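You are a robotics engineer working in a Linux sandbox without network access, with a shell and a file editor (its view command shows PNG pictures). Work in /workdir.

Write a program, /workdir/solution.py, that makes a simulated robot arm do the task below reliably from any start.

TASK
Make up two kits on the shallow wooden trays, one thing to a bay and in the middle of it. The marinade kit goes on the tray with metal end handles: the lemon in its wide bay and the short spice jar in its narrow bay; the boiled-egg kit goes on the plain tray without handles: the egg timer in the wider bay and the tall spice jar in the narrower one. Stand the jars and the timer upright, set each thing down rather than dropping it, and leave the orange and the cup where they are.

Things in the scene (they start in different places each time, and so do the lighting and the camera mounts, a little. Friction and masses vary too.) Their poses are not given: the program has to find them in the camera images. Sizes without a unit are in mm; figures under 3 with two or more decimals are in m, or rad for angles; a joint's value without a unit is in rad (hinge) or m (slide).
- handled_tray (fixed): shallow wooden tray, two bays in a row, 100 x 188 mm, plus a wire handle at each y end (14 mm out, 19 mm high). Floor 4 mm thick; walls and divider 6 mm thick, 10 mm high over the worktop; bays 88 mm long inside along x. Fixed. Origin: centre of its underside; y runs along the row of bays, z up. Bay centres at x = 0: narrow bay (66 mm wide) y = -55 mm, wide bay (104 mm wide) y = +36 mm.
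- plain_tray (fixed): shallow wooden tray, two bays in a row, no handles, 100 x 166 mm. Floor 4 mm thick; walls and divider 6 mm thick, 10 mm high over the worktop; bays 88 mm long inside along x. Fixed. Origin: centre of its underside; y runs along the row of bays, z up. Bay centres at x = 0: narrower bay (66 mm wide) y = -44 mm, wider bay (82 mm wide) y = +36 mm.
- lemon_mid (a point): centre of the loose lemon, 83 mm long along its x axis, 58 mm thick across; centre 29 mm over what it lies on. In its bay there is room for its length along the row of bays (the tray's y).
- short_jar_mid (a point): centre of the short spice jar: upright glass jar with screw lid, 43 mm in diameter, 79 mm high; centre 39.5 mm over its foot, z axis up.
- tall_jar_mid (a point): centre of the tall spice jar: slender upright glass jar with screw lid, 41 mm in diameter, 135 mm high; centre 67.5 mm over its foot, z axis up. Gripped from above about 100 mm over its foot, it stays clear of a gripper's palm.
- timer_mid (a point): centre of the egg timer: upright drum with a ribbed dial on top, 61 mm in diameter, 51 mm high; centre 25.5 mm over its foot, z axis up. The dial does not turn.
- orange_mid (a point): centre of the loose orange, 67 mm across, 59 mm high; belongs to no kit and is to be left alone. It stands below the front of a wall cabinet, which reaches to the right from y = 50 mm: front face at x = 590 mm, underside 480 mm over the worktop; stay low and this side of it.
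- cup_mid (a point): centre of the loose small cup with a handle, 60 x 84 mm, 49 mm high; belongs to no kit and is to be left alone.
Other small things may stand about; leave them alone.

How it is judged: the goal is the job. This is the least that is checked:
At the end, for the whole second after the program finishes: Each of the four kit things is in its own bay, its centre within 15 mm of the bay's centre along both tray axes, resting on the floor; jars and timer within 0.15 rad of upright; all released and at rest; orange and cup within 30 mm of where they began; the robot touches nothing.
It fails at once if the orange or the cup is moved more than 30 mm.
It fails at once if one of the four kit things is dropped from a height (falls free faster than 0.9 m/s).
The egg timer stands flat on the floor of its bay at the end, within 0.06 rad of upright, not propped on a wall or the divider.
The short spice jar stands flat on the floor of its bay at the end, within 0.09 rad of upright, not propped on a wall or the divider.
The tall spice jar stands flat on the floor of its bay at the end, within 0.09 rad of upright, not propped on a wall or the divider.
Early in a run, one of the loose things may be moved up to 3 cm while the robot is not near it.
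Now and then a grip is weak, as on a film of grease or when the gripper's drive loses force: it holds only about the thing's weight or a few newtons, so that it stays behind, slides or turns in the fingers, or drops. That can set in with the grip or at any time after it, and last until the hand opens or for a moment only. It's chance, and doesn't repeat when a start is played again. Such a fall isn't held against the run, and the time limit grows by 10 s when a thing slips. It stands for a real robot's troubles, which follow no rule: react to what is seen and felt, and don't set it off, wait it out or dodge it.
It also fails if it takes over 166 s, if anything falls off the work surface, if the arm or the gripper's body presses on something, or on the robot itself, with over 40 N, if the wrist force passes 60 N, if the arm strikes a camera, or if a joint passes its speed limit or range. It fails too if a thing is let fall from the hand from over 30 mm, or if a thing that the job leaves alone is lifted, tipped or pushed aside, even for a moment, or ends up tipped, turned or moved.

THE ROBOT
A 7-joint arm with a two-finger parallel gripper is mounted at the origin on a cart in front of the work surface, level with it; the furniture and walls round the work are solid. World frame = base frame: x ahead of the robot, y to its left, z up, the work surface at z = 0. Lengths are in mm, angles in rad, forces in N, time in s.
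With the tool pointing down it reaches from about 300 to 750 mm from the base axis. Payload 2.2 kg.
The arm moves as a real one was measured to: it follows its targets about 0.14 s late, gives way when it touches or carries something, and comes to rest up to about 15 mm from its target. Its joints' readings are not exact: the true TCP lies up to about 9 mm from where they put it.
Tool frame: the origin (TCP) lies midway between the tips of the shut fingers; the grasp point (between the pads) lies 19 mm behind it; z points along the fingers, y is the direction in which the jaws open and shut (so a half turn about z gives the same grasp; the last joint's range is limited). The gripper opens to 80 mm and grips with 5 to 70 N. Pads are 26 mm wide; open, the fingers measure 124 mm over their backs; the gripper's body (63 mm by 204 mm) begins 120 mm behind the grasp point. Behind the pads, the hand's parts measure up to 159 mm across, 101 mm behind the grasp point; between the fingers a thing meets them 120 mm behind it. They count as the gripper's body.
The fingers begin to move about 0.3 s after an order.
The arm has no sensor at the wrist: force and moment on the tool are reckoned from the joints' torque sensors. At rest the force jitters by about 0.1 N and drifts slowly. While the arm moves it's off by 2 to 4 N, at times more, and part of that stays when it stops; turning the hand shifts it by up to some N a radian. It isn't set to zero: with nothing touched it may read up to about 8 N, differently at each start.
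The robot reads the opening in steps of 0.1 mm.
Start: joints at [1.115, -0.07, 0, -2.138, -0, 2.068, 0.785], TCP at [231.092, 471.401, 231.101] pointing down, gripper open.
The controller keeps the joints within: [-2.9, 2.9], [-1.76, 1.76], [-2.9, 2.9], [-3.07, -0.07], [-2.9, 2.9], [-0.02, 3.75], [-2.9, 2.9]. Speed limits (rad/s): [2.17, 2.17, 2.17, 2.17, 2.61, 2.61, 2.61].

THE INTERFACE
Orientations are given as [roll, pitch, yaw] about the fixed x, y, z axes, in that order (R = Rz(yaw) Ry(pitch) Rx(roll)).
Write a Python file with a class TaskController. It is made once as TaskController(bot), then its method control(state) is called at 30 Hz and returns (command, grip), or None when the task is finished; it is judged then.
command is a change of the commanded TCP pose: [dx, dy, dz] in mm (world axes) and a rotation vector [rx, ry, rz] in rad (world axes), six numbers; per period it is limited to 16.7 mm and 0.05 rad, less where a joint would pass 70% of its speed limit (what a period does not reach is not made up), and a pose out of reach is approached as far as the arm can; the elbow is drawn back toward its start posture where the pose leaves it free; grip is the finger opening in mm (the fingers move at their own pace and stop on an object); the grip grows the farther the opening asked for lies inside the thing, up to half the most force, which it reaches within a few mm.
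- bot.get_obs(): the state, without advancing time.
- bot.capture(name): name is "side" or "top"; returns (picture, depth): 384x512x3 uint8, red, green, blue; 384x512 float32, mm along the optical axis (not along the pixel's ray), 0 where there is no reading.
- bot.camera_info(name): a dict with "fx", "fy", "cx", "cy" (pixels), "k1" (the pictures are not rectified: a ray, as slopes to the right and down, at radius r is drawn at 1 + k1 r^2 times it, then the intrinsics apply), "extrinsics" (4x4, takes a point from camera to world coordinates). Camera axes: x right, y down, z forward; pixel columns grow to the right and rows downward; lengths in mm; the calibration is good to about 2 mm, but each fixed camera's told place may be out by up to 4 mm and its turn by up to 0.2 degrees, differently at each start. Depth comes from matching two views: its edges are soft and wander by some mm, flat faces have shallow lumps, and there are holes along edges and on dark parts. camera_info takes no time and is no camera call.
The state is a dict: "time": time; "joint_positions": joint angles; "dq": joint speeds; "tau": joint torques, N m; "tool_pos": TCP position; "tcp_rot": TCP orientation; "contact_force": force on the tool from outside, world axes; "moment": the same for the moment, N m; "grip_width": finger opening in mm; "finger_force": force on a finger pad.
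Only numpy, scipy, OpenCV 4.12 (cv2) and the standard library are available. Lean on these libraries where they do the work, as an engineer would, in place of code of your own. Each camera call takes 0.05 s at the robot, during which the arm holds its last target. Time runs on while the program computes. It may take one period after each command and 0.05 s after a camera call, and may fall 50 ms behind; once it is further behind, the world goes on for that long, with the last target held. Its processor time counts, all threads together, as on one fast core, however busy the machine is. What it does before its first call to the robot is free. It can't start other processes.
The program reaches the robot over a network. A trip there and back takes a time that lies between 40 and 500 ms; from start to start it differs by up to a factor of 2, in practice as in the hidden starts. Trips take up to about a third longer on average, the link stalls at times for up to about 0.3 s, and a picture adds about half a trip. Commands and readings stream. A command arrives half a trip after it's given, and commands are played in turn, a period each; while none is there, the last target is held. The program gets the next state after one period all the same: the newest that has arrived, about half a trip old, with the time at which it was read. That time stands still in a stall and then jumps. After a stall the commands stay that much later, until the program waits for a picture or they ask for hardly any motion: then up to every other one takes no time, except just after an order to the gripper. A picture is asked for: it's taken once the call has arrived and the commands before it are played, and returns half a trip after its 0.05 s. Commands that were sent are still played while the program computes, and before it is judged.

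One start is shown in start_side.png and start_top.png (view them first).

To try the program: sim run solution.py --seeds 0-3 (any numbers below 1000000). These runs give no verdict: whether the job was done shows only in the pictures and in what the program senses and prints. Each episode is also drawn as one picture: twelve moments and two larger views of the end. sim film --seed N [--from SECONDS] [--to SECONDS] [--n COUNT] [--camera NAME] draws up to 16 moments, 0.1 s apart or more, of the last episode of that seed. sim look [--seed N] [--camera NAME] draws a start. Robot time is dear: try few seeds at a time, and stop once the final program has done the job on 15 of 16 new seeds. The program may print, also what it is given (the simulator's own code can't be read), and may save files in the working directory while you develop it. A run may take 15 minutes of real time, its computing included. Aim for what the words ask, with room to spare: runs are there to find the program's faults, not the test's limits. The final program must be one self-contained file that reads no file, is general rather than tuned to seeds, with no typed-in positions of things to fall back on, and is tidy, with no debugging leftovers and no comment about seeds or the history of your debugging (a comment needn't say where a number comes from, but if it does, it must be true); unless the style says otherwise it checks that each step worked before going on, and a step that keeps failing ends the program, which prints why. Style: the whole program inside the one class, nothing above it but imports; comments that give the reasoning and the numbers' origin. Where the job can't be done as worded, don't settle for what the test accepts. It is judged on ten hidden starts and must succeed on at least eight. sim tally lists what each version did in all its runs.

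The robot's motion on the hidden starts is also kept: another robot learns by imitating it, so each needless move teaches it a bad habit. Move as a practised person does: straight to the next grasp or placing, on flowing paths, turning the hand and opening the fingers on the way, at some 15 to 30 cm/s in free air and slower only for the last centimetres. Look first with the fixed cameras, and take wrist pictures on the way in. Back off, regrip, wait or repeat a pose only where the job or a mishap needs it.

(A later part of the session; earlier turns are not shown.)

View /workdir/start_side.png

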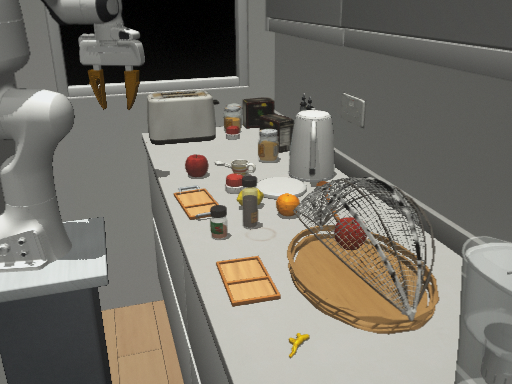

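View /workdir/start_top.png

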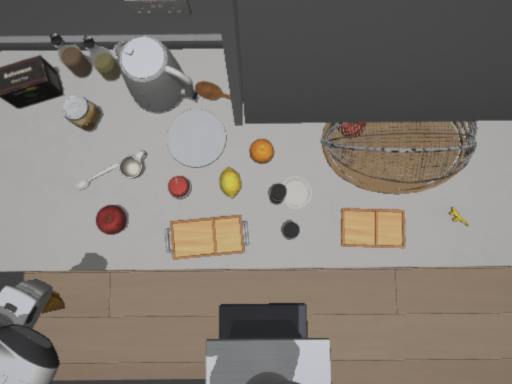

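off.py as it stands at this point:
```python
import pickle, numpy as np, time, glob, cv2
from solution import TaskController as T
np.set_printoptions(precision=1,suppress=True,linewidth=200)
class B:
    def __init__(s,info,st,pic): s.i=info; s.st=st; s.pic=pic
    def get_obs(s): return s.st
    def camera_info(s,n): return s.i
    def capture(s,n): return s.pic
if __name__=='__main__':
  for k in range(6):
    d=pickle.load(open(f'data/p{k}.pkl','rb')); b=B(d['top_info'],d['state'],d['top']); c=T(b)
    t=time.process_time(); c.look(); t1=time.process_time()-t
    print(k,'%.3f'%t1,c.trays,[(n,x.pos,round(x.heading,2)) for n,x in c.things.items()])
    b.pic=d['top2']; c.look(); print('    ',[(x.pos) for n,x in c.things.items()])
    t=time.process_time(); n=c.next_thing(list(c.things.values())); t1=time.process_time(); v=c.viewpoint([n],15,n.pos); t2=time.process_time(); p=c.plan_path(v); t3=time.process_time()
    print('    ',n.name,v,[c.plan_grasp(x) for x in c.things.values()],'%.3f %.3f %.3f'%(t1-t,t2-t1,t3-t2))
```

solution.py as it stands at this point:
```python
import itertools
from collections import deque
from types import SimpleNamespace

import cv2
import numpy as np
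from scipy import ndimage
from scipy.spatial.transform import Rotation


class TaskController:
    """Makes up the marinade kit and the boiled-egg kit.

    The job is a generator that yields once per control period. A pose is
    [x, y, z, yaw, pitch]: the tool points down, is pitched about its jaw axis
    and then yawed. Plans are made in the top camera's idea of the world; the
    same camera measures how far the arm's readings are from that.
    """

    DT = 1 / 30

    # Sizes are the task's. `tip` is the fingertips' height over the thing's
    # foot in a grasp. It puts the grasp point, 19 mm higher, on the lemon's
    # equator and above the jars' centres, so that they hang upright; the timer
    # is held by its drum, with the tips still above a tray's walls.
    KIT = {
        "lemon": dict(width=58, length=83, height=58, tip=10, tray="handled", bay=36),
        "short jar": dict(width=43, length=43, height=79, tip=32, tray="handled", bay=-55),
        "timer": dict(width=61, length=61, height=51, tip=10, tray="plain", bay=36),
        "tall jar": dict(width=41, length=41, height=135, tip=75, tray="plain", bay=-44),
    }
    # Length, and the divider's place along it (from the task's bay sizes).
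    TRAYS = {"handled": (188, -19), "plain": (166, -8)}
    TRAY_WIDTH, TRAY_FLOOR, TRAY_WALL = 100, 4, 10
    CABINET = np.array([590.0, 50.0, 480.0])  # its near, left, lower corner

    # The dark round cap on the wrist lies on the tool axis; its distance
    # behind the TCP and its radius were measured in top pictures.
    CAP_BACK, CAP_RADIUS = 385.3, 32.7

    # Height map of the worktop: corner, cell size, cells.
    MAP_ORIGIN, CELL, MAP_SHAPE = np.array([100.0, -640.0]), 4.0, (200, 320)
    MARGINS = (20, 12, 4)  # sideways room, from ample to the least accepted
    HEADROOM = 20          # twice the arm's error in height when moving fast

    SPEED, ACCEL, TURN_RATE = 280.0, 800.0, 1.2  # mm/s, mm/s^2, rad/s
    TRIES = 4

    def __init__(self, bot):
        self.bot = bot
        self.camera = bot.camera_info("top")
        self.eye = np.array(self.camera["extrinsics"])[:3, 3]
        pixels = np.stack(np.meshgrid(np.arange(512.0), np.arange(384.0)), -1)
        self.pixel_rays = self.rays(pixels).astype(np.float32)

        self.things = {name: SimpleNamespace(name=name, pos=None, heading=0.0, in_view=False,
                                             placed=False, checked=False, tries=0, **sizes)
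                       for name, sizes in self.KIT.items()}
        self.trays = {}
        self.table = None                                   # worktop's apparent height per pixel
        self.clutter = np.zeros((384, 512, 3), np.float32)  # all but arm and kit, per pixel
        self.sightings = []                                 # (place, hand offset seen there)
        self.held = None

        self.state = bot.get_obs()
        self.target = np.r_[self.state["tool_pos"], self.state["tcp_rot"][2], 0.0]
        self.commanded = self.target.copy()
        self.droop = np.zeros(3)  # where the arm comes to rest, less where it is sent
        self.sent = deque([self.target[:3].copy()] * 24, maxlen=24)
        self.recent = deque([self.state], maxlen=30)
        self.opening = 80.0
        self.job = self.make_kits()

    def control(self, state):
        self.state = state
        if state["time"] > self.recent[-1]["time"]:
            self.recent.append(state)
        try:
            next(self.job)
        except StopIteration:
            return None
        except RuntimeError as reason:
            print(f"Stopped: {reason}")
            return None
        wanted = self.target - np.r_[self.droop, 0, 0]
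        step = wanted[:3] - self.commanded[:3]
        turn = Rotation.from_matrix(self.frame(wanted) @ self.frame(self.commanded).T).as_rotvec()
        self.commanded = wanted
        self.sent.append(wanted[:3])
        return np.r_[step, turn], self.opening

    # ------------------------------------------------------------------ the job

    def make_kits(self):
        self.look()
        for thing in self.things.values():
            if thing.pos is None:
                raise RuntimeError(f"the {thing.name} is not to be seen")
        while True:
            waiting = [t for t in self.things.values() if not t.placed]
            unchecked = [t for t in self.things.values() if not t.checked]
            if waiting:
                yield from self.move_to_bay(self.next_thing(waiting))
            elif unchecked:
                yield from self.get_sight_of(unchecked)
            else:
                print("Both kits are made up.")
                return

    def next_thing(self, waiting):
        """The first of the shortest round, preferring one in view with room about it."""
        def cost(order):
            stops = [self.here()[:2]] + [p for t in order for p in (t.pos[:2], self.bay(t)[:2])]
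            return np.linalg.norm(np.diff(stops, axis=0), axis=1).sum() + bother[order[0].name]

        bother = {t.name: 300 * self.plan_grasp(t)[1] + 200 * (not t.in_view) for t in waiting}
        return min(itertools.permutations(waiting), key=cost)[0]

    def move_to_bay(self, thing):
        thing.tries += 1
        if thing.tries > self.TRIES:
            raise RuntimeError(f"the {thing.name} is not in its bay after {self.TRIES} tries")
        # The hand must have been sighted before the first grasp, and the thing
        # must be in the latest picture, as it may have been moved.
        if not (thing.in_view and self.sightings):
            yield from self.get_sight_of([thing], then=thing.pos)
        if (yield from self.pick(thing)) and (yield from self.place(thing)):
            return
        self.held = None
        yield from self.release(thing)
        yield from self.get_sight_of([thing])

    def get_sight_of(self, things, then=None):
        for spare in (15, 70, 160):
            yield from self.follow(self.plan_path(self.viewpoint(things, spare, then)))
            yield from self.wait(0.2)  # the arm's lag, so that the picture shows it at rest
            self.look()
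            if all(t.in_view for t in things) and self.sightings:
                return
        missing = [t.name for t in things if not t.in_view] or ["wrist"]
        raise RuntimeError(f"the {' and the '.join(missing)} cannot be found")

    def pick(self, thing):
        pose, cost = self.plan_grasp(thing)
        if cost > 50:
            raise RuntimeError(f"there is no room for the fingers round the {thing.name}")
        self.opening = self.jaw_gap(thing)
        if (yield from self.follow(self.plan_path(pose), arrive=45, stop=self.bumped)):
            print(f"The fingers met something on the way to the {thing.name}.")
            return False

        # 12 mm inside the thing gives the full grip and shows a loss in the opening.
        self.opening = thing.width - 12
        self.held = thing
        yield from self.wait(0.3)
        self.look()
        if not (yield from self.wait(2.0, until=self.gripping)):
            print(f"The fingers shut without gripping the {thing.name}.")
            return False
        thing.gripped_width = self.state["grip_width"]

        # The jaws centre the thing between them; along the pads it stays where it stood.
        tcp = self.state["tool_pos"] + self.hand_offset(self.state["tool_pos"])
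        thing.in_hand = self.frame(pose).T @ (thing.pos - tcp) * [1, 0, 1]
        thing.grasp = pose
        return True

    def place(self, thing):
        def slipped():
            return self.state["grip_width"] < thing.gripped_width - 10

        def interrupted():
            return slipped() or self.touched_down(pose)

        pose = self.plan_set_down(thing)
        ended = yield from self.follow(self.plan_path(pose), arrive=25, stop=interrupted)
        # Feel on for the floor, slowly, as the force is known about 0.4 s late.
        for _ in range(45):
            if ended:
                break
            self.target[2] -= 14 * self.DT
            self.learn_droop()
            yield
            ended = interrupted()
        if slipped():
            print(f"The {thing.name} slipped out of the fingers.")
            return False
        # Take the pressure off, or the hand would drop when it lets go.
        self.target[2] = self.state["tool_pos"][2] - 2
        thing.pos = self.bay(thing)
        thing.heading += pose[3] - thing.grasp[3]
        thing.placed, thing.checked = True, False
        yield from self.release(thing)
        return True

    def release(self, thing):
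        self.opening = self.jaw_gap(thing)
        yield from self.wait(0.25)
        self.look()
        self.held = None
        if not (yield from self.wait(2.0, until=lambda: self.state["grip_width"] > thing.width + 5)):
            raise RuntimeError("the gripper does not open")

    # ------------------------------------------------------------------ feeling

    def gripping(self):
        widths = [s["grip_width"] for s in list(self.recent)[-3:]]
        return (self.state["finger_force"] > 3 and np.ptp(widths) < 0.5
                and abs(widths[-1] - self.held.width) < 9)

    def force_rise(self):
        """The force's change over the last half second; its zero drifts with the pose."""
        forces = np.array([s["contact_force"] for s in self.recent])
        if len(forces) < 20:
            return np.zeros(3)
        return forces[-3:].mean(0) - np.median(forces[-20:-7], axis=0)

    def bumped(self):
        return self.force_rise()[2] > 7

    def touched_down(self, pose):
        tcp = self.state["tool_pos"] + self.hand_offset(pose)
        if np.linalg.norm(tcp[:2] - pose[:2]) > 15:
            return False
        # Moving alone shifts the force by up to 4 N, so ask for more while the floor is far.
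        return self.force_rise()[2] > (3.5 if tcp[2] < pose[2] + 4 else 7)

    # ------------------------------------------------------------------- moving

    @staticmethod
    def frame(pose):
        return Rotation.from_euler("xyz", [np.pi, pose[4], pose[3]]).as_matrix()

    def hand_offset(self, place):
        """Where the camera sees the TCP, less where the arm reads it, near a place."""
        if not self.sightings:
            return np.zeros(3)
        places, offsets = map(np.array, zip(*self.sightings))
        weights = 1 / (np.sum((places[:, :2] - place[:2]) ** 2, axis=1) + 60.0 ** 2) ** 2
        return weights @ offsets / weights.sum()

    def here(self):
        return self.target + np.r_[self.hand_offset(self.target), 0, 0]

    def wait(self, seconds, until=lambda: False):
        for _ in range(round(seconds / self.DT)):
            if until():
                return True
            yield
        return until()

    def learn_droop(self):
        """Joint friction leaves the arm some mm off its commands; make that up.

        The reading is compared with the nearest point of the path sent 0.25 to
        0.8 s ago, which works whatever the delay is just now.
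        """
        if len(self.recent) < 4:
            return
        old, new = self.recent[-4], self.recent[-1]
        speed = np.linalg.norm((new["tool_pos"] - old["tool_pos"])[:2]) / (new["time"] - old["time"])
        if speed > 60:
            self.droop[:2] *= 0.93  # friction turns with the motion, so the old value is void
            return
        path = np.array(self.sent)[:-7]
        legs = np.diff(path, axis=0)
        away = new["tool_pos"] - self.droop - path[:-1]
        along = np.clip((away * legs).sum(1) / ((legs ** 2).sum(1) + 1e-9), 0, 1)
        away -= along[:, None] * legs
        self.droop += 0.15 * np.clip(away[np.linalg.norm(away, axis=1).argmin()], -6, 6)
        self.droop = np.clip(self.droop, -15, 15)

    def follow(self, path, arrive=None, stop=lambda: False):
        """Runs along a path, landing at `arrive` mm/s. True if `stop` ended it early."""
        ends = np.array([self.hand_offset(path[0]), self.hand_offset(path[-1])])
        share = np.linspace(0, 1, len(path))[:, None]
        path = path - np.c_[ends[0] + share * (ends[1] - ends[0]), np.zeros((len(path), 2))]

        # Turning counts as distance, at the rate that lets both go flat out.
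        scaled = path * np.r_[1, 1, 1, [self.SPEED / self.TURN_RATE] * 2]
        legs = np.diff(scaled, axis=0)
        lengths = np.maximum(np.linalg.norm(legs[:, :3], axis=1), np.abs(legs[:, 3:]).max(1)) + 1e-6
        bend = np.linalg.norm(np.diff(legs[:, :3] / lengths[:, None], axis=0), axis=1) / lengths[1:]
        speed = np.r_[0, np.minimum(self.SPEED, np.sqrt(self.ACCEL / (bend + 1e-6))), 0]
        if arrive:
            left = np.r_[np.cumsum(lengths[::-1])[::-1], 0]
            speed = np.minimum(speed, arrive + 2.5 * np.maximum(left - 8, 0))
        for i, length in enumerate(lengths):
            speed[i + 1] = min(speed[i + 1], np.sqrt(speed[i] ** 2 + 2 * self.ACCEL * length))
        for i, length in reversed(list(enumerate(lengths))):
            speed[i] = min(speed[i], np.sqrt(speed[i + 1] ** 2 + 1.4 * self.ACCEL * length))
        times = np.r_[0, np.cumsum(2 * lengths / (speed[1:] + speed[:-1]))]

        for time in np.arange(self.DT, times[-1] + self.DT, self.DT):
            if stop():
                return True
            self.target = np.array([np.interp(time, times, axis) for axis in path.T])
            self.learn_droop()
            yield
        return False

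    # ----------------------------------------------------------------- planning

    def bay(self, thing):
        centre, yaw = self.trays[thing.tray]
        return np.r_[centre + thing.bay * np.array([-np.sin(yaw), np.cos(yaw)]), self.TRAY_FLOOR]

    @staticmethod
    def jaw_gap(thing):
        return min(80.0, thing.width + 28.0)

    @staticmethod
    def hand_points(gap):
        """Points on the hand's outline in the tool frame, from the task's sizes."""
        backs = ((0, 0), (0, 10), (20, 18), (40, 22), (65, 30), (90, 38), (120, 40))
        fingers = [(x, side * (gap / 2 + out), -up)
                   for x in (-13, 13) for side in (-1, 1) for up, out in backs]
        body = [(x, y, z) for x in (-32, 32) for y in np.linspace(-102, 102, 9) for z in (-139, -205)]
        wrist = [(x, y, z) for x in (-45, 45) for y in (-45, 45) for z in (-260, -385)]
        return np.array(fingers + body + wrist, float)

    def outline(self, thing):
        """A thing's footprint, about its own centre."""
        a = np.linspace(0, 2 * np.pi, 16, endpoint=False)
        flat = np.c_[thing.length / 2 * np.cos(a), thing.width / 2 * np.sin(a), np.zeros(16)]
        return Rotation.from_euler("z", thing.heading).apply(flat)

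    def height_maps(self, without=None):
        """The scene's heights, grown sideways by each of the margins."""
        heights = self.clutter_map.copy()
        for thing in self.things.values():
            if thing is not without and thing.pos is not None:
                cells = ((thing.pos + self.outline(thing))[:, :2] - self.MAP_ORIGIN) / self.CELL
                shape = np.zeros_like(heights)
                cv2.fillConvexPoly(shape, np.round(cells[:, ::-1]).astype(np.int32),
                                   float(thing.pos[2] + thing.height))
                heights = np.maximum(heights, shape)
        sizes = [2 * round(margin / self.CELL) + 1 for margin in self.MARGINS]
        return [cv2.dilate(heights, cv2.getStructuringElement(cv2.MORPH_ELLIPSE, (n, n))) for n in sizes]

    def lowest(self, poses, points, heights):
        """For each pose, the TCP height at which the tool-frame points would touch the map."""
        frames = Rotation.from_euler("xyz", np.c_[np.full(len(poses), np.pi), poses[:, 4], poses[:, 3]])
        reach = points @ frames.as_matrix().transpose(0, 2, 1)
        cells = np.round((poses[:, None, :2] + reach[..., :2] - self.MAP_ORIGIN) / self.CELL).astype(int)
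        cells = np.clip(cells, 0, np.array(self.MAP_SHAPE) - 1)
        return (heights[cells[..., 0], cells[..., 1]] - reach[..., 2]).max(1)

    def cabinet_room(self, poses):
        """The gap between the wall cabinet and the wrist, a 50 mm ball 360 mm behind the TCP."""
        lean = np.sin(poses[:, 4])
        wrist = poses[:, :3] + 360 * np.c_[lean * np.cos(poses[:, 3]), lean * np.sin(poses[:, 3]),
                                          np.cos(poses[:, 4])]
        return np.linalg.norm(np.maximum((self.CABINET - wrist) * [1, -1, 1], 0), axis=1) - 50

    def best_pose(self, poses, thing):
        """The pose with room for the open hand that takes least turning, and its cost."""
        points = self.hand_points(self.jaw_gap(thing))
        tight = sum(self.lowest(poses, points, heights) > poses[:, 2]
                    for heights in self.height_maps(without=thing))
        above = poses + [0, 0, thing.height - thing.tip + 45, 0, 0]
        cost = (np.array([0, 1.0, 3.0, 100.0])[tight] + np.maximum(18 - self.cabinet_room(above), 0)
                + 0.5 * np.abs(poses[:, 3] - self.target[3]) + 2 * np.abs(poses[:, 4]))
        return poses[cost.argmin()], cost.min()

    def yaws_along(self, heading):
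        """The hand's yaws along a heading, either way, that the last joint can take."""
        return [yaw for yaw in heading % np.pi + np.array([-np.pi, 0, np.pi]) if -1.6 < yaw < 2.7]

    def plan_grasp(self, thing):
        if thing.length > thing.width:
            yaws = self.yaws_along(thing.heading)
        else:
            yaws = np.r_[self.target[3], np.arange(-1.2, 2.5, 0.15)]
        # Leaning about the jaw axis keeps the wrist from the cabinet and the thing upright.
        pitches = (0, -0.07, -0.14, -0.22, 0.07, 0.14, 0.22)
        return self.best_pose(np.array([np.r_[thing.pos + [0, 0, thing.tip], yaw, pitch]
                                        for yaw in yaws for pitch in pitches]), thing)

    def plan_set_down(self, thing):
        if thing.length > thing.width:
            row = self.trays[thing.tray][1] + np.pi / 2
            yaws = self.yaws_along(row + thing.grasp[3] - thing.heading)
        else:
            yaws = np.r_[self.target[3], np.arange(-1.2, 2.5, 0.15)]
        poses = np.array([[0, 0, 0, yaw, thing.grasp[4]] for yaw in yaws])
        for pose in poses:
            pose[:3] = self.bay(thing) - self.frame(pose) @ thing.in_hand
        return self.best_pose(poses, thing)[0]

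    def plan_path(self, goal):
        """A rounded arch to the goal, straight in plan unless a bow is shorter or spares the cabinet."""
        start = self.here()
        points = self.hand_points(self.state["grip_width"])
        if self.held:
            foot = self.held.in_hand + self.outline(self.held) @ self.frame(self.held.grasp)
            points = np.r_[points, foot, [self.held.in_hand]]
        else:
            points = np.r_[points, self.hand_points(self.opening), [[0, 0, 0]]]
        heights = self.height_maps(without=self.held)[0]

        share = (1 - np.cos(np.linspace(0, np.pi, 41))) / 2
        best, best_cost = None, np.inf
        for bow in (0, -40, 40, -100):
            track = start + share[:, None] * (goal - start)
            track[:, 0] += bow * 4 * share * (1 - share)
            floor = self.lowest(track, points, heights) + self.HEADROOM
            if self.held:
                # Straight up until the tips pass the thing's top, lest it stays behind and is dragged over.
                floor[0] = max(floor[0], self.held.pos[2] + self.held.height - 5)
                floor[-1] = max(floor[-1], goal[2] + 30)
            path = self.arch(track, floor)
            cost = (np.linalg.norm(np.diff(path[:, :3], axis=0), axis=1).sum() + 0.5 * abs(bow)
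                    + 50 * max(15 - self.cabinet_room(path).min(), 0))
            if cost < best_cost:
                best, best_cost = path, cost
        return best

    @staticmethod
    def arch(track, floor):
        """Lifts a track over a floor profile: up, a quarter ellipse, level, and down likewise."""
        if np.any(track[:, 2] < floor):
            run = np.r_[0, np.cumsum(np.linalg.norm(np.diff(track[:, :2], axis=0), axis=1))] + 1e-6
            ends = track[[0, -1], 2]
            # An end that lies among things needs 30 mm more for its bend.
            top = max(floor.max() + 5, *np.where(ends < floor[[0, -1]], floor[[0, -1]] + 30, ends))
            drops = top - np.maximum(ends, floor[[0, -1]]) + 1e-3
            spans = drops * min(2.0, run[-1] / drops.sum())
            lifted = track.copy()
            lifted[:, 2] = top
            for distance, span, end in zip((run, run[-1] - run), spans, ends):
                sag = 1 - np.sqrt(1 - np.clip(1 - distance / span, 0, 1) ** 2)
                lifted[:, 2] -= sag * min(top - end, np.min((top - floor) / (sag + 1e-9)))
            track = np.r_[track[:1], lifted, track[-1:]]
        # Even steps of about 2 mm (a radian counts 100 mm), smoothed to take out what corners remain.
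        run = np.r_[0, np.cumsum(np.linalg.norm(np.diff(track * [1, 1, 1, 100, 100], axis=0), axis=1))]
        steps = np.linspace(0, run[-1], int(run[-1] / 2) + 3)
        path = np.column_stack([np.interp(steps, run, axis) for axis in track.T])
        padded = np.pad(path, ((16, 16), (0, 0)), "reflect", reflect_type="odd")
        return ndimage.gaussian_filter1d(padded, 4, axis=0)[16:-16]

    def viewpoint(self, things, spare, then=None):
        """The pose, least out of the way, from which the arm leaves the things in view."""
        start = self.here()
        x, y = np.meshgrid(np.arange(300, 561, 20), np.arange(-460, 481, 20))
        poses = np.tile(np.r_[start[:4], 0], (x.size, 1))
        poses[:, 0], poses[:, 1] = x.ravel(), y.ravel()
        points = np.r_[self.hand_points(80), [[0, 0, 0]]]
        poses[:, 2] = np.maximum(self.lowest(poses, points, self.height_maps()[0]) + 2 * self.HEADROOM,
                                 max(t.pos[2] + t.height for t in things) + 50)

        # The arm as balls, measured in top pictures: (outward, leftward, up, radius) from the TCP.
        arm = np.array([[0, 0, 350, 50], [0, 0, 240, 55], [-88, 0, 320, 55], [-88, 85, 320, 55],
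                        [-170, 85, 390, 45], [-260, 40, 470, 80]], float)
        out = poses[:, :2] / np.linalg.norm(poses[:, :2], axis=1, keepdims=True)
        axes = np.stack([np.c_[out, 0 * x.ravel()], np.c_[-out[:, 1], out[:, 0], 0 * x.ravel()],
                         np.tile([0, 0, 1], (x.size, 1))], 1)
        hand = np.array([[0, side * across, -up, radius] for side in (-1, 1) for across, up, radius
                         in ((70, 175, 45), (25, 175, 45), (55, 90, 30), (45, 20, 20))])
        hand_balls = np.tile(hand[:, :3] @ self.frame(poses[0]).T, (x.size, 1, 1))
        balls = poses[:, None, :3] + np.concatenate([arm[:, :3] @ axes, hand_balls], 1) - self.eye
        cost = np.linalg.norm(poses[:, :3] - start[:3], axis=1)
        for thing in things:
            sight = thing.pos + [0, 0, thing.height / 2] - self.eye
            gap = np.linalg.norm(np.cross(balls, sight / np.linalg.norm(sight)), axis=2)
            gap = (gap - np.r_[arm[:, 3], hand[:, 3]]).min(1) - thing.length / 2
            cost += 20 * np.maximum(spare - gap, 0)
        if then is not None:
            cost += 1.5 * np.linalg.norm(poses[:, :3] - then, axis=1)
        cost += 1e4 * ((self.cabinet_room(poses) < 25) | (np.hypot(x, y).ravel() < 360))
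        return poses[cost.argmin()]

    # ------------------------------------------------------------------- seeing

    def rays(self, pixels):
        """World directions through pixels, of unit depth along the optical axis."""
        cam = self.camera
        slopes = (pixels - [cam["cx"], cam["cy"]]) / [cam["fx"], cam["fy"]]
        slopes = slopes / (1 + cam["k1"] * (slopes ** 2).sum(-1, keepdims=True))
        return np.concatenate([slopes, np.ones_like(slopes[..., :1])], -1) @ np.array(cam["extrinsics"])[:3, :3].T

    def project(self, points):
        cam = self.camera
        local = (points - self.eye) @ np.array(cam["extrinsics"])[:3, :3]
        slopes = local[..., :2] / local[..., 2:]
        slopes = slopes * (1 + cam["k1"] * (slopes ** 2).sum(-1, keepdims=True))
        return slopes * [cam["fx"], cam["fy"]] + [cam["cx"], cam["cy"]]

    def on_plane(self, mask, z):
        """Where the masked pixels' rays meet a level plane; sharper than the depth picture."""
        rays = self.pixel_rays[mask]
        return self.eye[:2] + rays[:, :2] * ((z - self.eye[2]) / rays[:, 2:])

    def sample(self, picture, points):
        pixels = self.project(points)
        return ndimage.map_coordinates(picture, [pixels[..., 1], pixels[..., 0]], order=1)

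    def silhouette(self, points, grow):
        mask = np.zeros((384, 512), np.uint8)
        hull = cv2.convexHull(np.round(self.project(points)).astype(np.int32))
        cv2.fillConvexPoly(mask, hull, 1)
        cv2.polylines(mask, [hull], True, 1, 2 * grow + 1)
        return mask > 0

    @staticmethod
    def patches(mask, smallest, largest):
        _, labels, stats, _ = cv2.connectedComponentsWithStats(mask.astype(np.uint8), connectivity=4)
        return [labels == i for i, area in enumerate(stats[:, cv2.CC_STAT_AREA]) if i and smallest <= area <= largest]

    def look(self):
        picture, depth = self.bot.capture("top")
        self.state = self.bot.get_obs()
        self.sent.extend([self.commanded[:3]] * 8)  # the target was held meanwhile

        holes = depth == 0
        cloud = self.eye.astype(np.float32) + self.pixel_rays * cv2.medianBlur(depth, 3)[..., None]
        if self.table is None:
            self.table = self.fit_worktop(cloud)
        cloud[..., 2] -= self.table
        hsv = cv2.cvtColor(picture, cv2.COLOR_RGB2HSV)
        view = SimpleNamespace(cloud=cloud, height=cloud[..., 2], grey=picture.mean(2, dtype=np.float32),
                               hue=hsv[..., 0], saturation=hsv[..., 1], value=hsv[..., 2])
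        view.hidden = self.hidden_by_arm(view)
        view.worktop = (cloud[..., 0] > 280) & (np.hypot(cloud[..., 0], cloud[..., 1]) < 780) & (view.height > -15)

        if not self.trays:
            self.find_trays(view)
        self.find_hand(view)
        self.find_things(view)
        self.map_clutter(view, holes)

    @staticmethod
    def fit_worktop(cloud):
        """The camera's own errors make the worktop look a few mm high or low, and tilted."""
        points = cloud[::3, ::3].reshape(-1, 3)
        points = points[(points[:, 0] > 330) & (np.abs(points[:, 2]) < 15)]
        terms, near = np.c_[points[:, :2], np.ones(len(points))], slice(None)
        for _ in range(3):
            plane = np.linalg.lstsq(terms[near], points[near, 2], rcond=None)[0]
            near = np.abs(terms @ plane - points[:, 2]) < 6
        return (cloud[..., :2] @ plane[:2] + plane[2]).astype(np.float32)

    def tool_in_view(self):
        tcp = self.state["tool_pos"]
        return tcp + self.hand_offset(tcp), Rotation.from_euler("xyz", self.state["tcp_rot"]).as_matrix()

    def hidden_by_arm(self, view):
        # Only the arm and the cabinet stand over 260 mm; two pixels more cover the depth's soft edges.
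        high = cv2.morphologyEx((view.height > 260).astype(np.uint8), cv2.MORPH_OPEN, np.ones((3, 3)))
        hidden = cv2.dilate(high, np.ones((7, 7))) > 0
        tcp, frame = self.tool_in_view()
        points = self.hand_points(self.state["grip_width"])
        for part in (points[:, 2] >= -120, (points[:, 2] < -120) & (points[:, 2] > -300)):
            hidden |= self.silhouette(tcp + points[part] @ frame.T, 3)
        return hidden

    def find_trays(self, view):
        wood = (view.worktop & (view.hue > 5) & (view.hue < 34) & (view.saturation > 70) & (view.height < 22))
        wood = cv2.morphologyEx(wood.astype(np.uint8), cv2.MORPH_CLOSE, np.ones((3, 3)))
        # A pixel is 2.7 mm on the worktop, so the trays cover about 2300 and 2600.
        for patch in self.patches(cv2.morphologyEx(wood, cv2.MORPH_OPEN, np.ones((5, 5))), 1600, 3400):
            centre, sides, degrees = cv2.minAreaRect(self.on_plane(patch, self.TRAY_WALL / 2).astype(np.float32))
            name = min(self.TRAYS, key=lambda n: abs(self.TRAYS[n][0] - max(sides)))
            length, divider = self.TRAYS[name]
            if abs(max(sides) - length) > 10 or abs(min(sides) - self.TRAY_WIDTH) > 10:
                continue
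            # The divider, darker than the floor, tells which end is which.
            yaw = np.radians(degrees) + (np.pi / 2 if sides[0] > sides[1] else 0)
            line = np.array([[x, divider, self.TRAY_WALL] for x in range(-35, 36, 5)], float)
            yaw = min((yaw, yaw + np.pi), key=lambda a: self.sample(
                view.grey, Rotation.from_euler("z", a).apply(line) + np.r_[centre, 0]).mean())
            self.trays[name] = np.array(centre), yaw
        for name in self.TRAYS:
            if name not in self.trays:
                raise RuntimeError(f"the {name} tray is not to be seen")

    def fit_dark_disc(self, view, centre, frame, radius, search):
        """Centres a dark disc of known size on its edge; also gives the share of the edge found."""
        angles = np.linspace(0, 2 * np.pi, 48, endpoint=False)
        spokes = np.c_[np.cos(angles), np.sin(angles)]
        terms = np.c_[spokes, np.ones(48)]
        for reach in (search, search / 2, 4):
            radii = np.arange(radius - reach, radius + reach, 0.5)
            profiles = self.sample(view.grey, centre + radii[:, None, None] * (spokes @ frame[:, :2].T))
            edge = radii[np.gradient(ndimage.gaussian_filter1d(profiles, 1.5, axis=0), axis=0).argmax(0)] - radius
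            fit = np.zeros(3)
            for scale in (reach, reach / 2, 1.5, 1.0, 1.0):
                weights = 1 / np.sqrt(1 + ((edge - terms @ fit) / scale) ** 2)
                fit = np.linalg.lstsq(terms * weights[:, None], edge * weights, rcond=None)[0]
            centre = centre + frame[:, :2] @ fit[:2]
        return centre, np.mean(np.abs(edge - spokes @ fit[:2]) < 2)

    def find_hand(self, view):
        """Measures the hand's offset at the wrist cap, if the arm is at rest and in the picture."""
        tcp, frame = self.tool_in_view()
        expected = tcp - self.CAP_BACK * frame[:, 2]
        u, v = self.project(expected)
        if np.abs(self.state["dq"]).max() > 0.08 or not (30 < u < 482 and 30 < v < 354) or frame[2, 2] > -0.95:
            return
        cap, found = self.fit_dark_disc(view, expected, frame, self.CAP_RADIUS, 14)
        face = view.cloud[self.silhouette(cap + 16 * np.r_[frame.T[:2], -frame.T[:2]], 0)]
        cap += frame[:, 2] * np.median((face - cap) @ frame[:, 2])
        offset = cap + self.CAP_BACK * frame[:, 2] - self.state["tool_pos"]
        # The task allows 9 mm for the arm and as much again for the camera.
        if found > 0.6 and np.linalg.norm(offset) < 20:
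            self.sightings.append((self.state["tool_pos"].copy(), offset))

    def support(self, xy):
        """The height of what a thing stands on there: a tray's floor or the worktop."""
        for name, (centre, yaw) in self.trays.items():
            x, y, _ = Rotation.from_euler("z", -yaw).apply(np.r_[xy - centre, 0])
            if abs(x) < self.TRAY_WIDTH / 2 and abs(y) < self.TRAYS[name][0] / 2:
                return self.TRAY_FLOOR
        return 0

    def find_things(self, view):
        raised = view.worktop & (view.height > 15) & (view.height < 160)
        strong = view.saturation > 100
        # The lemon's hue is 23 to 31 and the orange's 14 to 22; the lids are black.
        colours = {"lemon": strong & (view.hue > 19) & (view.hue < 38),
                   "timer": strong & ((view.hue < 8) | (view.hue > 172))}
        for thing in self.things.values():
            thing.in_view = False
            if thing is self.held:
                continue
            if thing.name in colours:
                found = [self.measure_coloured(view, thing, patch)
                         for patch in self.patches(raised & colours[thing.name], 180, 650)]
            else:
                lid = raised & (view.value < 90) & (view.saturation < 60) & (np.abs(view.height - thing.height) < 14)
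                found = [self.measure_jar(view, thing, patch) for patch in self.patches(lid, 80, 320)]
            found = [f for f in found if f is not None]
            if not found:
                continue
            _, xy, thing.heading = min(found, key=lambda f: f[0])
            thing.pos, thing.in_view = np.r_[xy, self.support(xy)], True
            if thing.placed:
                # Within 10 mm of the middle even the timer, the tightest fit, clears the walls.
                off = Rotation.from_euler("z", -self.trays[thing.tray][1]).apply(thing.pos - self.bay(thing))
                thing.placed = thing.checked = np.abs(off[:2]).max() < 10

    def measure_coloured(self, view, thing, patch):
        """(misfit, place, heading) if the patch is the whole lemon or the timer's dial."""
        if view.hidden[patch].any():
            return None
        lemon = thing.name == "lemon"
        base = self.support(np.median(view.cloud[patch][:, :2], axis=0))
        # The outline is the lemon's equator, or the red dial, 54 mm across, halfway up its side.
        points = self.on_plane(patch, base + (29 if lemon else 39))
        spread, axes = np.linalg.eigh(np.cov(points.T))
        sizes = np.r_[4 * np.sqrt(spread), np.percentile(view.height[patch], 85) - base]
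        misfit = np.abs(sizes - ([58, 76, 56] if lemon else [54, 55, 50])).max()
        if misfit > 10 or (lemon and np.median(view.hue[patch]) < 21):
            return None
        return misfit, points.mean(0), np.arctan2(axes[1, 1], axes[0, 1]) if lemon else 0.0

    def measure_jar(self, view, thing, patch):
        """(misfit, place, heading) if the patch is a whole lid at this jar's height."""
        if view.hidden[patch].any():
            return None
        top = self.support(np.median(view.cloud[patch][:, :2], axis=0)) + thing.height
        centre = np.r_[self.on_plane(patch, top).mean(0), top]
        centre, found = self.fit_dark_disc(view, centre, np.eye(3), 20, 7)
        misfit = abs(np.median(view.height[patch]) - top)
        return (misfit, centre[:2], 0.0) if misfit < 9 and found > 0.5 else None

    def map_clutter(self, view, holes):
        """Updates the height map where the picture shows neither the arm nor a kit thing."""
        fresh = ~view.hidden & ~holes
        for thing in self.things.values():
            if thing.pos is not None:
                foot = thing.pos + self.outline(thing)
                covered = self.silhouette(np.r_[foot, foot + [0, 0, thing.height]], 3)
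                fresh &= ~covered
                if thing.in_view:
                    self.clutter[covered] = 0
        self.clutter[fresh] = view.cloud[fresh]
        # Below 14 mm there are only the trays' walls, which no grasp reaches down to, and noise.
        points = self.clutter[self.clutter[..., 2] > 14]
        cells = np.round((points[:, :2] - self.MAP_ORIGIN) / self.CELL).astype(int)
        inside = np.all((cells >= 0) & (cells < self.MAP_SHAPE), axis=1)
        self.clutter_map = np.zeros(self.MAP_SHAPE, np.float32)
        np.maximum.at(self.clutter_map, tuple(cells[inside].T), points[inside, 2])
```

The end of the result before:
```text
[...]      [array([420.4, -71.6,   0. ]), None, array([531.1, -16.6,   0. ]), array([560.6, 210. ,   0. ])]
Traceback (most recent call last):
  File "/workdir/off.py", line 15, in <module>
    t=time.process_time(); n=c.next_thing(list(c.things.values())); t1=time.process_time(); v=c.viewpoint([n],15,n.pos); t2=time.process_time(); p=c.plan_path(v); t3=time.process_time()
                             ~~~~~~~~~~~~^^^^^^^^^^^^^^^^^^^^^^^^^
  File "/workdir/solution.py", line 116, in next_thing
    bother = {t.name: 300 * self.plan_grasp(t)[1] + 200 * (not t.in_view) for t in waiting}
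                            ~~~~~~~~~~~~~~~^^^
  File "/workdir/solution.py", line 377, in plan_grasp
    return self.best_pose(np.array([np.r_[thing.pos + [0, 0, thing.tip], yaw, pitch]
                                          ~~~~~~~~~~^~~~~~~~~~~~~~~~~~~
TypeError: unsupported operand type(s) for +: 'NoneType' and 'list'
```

```bash
cd /workdir; cat > dbg.py <<'E'
from off import *
import cProfile,pstats
class C(T):
    def fit_dark_disc(s,view,c,f,r,se):
        o=super().fit_dark_disc(view,c,f,r,se); s.v=view; print(c,o)
        if r<25:
            a=np.linspace(0,2*np.pi,12,endpoint=False); rad=np.arange(10,30,2.)
            print(s.sample(view.grey,o[0]+rad[:,None,None]*np.c_[np.cos(a),np.sin(a),0*a]).T.round().astype(int))
        return o
d=pickle.load(open(f'data/p1.pkl','rb')); b=B(d['top_info'],d['state'],d['top']); c=C(b); c.look()
c=T(b); c.look()
cProfile.run('for i in range(10): c.look()','/tmp/pr'); pstats.Stats('/tmp/pr').sort_stats('tottime').print_stats(12)
E
OMP_NUM_THREADS=1 OPENBLAS_NUM_THREADS=1 python3 dbg.py
```

```text
[545.   98.8  79. ] (array([543.5,  99.7,  79. ]), np.float64(0.4166666666666667))
[[ 54  54  55  54  54  55  66  92 139 158]
 [ 54  54  54  54  54  55  63  93 132 157]
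 [ 55  55  54  54  55  59  78 118 152 161]
 [ 55  54  55  56  63  84 136 156 163 164]
 [ 55  55  56  64  91 129 150 161 164 164]
 [ 55  54  53  56  64  78 105 138 160 163]
 [ 54  52  50  58  72  79  95 123 150 162]
 [ 54  52  50  61  76  78  83 107 142 158]
 [ 55  54  51  55  72  79  87 110 141 162]
 [ 55  55  55  55  64  88 119 149 161 164]
 [ 54  54  55  56  75 113 150 162 165 165]
 [ 53  54  54  55  56  70  98 136 157 164]]
[561.1 208.8 135. ] (array([560.6, 210. , 135. ]), np.float64(1.0))
[[ 54  53  52  55  73 109 150 163 162 154]
 [ 54  54  53  54  70 105 147 160 164 164]
 [ 54  54  53  55  61  98 137 160 164 164]
 [ 54  54  54  57  68 110 142 158 164 164]
 [ 54  54  55  62  88 132 157 163 163 163]
 [ 55  54  55  60  85 128 155 162 163 163]
 [ 55  55  54  50  46  61  77  94 115 140]
 [ 54  54  52  48  45  60  72  70  61  56]
 [ 54  55  52  44  46  58  71  66  58  54]
 [ 54  54  53  49  49  59  70  70  77  90]
 [ 54  54  55  66  98 136 160 164 164 164]
 [ 53  53  54  59  91 133 160 159 152 155]]
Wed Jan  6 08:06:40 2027    /tmp/pr

         38223 function calls in 1.109 seconds

   Ordered by: internal time
   List reduced from 194 to 12 due to restriction <12>

   ncalls  tottime  percall  cumtime  percall filename:lineno(function)
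       10    0.237    0.024    0.284    0.028 /workdir/solution.py:667(map_clutter)
       10    0.145    0.014    1.109    0.111 /workdir/solution.py:510(look)
       10    0.109    0.011    0.543    0.054 /workdir/solution.py:616(find_things)
      710    0.083    0.000    0.083    0.000 {method 'reduce' of 'numpy.ufunc' objects}
       30    0.048    0.002    0.151    0.005 /workdir/solution.py:642(measure_coloured)
       40    0.046    0.001    0.046    0.001 {connectedComponentsWithStats}
       50    0.040    0.001    0.040    0.001 /workdir/solution.py:489(on_plane)
       80    0.028    0.000    0.044    0.001 /workdir/solution.py:608(support)
       20    0.028    0.001    0.203    0.010 /workdir/solution.py:657(measure_jar)
       20    0.025    0.001    0.125    0.006 /workdir/solution.py:577(fit_dark_disc)
```

```bash
cd /workdir; python3 - <<'E'
s=open('solution.py').read()
def rep(a,b):
    global s
    assert s.count(a)==1,a
    s=s.replace(a,b)
rep('''    def fit_dark_disc(self, view, centre, frame, radius, search):
        """Centres a dark disc of known size on its edge; also gives the share of the edge found."""
''','''    def fit_dark_disc(self, view, centre, frame, radius, search, enough=np.inf):
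        """Centres a dark disc of known size on its edge; also gives the share of the edge found.

        Along each spoke the edge is the first rise of `enough` grey levels a mm, or else the steepest.
        """
''')
rep('''            edge = radii[np.gradient(ndimage.gaussian_filter1d(profiles, 1.5, axis=0), axis=0).argmax(0)] - radius
''','''            rise = np.gradient(ndimage.gaussian_filter1d(profiles, 1.5, axis=0), 0.5, axis=0)
            peaks = rise == ndimage.maximum_filter1d(rise, 3, axis=0)
            edge = radii[(np.minimum(rise, enough) * peaks).argmax(0)] - radius
''')
rep('''        centre, found = self.fit_dark_disc(view, centre, np.eye(3), 20, 7)
''','''        # On one side the lid borders on the jar's own dim glass, a weak edge.
        centre, found = self.fit_dark_disc(view, centre, np.eye(3), 20, 8, enough=3)
''')
rep("misfit < 9 and found > 0.5","misfit < 9 and found > 0.35")
rep('''        _, labels, stats, _ = cv2.connectedComponentsWithStats(mask.astype(np.uint8), connectivity=4)
        return [labels == i for i, area in enumerate(stats[:, cv2.CC_STAT_AREA]) if i and smallest <= area <= largest]
''','''        """Pixel indices of the mask's connected patches in a range of areas."""
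        _, labels = cv2.connectedComponents(mask.astype(np.uint8), connectivity=4)
        found = ndimage.value_indices(labels, ignore_value=0).values()
        return [patch for patch in found if smallest <= len(patch[0]) <= largest]
''')
rep('''    def on_plane(self, mask, z):
        """Where the masked pixels' rays meet a level plane; sharper than the depth picture."""
        rays = self.pixel_rays[mask]''','''    def on_plane(self, patch, z):
        """Where a patch's rays meet a level plane; sharper than the depth picture."""
        rays = self.pixel_rays[patch]''')
rep("self.clutter[covered] = 0","self.clutter[..., 2][covered] = 0")
rep("self.clutter[fresh] = view.cloud[fresh]","cv2.copyTo(view.cloud, fresh.astype(np.uint8), self.clutter)")
rep('''        points = self.clutter[self.clutter[..., 2] > 14]
''','''        points = self.clutter[np.nonzero((self.clutter[..., 2] > 14) & (self.clutter[..., 2] < 300))]
''')
open('solution.py','w').write(s)
E
cat > mk.sh <<'E'
cd /workdir; cat solution.py devtail.py > dev.py
E
export OMP_NUM_THREADS=1 OPENBLAS_NUM_THREADS=1; python3 off.py; python3 dbg.py 2>&1 | tail -3
cat > dbg.py <<'E'
from off import *
for f in sorted(glob.glob('data/m*')):
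    d=pickle.load(open(f,'rb')); b=B(d['info']['top'],d['pics'][0][3],None); c=T(b)
    for p in d['pics']:
        b.st=p[3]; b.pic=p[1]; k=len(c.sightings); c.look()
        print(p[3]['tool_pos'],c.sightings[-1][1] if len(c.sightings)>k else None,[x.pos[:2] if x.in_view else None for x in c.things.values()])
E
python3 dbg.py
```

```text
0 0.132 {'plain': (array([ 429.3, -270.6]), np.float64(6.149314723925974)), 'handled': (array([419.3, 140.9]), np.float64(6.15849650441624))} [('lemon', array([537.7, -21.6,   0. ]), np.float64(3.07)), ('short jar', array([552.4, 229.6,   0. ]), 0.0), ('timer', array([552.4,  97.7,   0. ]), 0.0), ('tall jar', array([436.6, -62.5,   0. ]), 0.0)]
     [array([538.1, -21.3,   0. ]), array([552.5, 229.6,   0. ]), array([551.8,  97.6,   0. ]), array([436.6, -62.5,   0. ])]
     short jar [480.  300.  129.    1.1   0. ] [(array([538.1, -21.3,  10. ,  -0. ,  -0.1]), np.float64(0.7220647461054404)), (array([552.5, 229.6,  32. ,   1.1,   0. ]), np.float64(0.0)), (array([551.8,  97.6,  10. ,   1.1,   0.1]), np.float64(0.14)), (array([436.6, -62.5,  75. ,   1.1,   0. ]), np.float64(0.0))] 0.062 0.017 0.013
1 0.118 {'plain': (array([413.3, 133.8]), np.float64(6.184626775241825)), 'handled': (array([ 409.1, -287. ]), np.float64(0.02574883125607996))} [('lemon', array([420.5, -71.6,   0. ]), np.float64(3.05)), ('short jar', array([547.4, 100.8,   0. ]), 0.0), ('timer', array([531.1, -16.6,   0. ]), 0.0), ('tall jar', array([560.7, 209.9,   0. ]), 0.0)]
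     [array([420.4, -71.6,   0. ]), array([547.4, 100.8,   0. ]), array([531.1, -16.6,   0. ]), array([560.6, 210. ,   0. ])]
     tall jar [440.  300.  185.    1.1   0. ] [(array([420.4, -71.6,  10. ,  -0.1,   0. ]), np.float64(0.6043928165176223)), (array([547.4, 100.8,  32. ,   1.1,   0.1]), np.float64(0.14)), (array([531.1, -16.6,  10. ,   1.1,  -0.1]), np.float64(0.14)), (array([560.6, 210. ,  75. ,   1.1,   0. ]), np.float64(0.0))] 0.063 0.018 0.014
2 0.125 {'handled': (array([ 413.4, -278.4]), np.float64(0.13353142968879103)), 'plain': (array([415.9, 163.7]), np.float64(6.264341311938404))} [('lemon', array([535. , -20.3,   0. ]), np.float64(2.95)), ('short jar', array([414.5, -53.1,   0. ]), 0.0), ('timer', array([538.3,  96.9,   0. ]), 0.0), ('tall jar', array([540.1, 222.2,   0. ]), 0.0)]
     [array([534.9, -20.3,   0. ]), array([414.5, -53. ,   0. ]), array([538.4,  96.9,   0. ]), array([540.1, 222.2,   0. ])]
     tall jar [420.  320.  185.    1.1   0. ] [(array([534.9, -20.3,  10. ,  -0.2,  -0.1]), np.float64(0.7869259461946775)), (array([414.5, -53. ,  32. ,   1.1,   0. ]), np.float64(0.0)), (array([538.4,  96.9,  10. ,   1.1,   0. ]), np.float64(0.0)), (array([540.1, 222.2,  75. ,   1.1,   0. ]), np.float64(0.0))] 0.068 0.019 0.016
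3 0.126 {'plain': (array([ 435.6, -263.8]), np.float64(0.06475151201650894)), 'handled': (array([423.7, 139.1]), np.float64(6.135997853211141))} [('lemon', array([443.9, -57.3,   0. ]), np.float64(-2.79)), ('short jar', array([547.5,  94.2,   0. ]), 0.0), ('timer', array([542.9, 224. ,   0. ]), 0.0), ('tall jar', array([519.2, -13.9,   0. ]), 0.0)]
     [array([443.5, -57.2,   0. ]), array([547.6,  94.2,   0. ]), array([543. , 224.1,   0. ]), array([519.2, -13.9,   0. ])]
     timer [500.  300.  101.    1.1   0. ] [(array([443.5, -57.2,  10. ,   0.3,   0. ]), np.float64(0.38959538912118596)), (array([547.6,  94.2,  32. ,   1.1,   0.1]), np.float64(0.14)), (array([543. , 224.1,  10. ,   0.6,   0. ]), np.float64(0.2571504786944523)), (array([519.2, -13.9,  75. ,   1.1,   0. ]), np.float64(0.0))] 0.063 0.022 0.018
4 0.120 {'plain': (array([422. , 154.4]), np.float64(6.145213189531143)), 'handled': (array([ 405.7, -283.9]), np.float64(6.217674340682782))} [('lemon', array([543.4, 229.4,   0. ]), np.float64(3.08)), ('short jar', array([542.2, 104.2,   0. ]), 0.0), ('timer', array([540.2,  -9.2,   0. ]), 0.0), ('tall jar', array([441.2, -60. ,   0. ]), 0.0)]
     [array([543.2, 229.5,   0. ]), array([542.2, 104.2,   0. ]), array([540.2,  -9.1,   0. ]), array([441.2, -60. ,   0. ])]
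     short jar [460.  200.  129.    1.1   0. ] [(array([543.2, 229.5,  10. ,  -0. ,   0. ]), np.float64(0.5765483478231603)), (array([542.2, 104.2,  32. ,   1.1,   0. ]), np.float64(0.0)), (array([540.2,  -9.1,  10. ,   0.9,  -0.1]), np.float64(0.24716025951498044)), (array([441.2, -60. ,  75. ,   1.1,   0. ]), np.float64(0.0))] 0.061 0.019 0.016
5 0.115 {'plain': (array([ 421. , -282.9]), np.float64(6.18358361504284)), 'handled': (array([420.5, 146.5]), np.float64(6.154860623738009))} [('lemon', array([557.8, 224.2,   0. ]), np.float64(3.1)), ('short jar', array([550.1,  91.4,   0. ]), 0.0), ('timer', array([426.3, -52.6,   0. ]), 0.0), ('tall jar', array([531.5,  -6.3,   0. ]), 0.0)]
     [array([557.8, 224.2,   0. ]), array([550.1,  91.5,   0. ]), array([426.3, -52.6,   0. ]), array([531.5,  -6.2,   0. ])]
     lemon [480.  320.  108.    1.1   0. ] [(array([557.8, 224.2,  10. ,  -0. ,   0. ]), np.float64(0.5812562942413128)), (array([550.1,  91.5,  32. ,   1.1,   0.1]), np.float64(0.14)), (array([426.3, -52.6,  10. ,   1.1,   0. ]), np.float64(0.0)), (array([531.5,  -6.2,  75. ,   1.1,  -0.1]), np.float64(0.14))] 0.067 0.018 0.014
    centre, found = self.fit_dark_disc(view, centre, np.eye(3), 20, 8, enough=3)
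                    ~~~~~~~~~~~~~~~~~~^^^^^^^^^^^^^^^^^^^^^^^^^^^^^^^^^^^^^^^^^^
TypeError: C.fit_dark_disc() got an unexpected keyword argument 'enough'
[231.5 471.4 230.9] None [array([535. , -20.3]), array([414.5, -53.1]), array([538.3,  96.9]), array([540.1, 222.2])]
[474.7 226.9 168.4] [-3.5  5.5  1.2] [array([535. , -20.3]), array([414.6, -53. ]), array([538.4,  96.7]), None]
[483.8 103.7 165.4] [-2.9  6.1  0.4] [array([525.7, -38.7]), array([414.6, -52.9]), None, None]
[484.6  99.2 165.8] [-2.8  5.7  1.4] [None, array([414.5, -53. ]), None, None]
[485.1 -17.8 164.7] [-2.5  6.6  1.1] [None, None, None, array([540.1, 222.3])]
[485.1 -18.1 164.7] [-2.3  6.3  1.2] [None, None, array([538.2,  96.5]), array([540.1, 222.2])]
[ 378.8 -265.2  166.6] [-0.5  7.3  2.1] [array([525.9, -38.7]), array([414.5, -53. ]), array([538.4,  96.9]), array([540.1, 222.3])]
[ 377.4 -267.3   44.9] [-1.1  7.8  3.3] [array([526. , -38.6]), array([414.6, -52.9]), array([538.4,  96.9]), array([540. , 222.2])]
[ 377.8 -266.6   44.6] [-1.1  8.1  2.6] [array([525.9, -38.6]), array([414.5, -52.9]), array([538.4,  96.9]), array([540.1, 222.2])]
[ 380.2 -268.6    9.5] [-1.3  7.9  2.2] [array([525.9, -38.7]), array([414.5, -53. ]), array([538.3,  96.8]), array([540.1, 222.2])]
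[366.9 148.4  46.7] [-3.   5.   0.8] [array([525.8, -38.6]), array([414.6, -52.9]), array([538.4,  96.8]), array([540.1, 222.3])]
[231.5 471.4 230.9] None [array([443.9, -57.3]), array([547.5,  94.2]), array([542.9, 224. ]), array([519.2, -13.9])]
[474.7 226.9 168.4] [2.  2.9 1.6] [array([444., -57.]), array([547.6,  94.2]), None, array([519.3, -13.9])]
[483.8 103.7 165.4] [2.5 3.  2.4] [array([443.4, -57.3]), None, None, array([519.5, -14. ])]
[484.6  99.2 165.8] [2.3 2.7 2.1] [array([443.6, -57.4]), None, None, None]
[485.1 -17.7 164.7] [2.6 3.4 2. ] [None, None, array([543., 224.]), None]
[485.1 -18.1 164.7] [2.8 3.  1.6] [None, array([557.1, 107.5]), array([542.9, 224. ]), None]
[ 378.8 -265.2  166.6] [3.8 3.4 1.9] [array([444.1, -56.9]), array([557.1, 107.6]), array([543.1, 224. ]), array([519.2, -13.9])]
[ 377.3 -267.2   44.6] [3.5 3.6 3.4] [array([443.9, -57.4]), array([557. , 107.6]), array([542.9, 224. ]), array([519.2, -13.9])]
[ 377.8 -266.6   44.5] [3.3 3.8 3.7] [array([444.1, -57.1]), array([557.1, 107.5]), array([543. , 224.1]), array([519.2, -13.9])]
[ 380.7 -268.8    7.1] [3.2 3.7 2.3] [array([444.1, -57.1]), array([557.1, 107.5]), array([543., 224.]), array([519.2, -13.9])]
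[366.9 148.4  46.7] [2.2 2.1 3.4] [array([444.1, -57.1]), array([557.1, 107.5]), array([543. , 224.1]), array([519.2, -13.9])]
```

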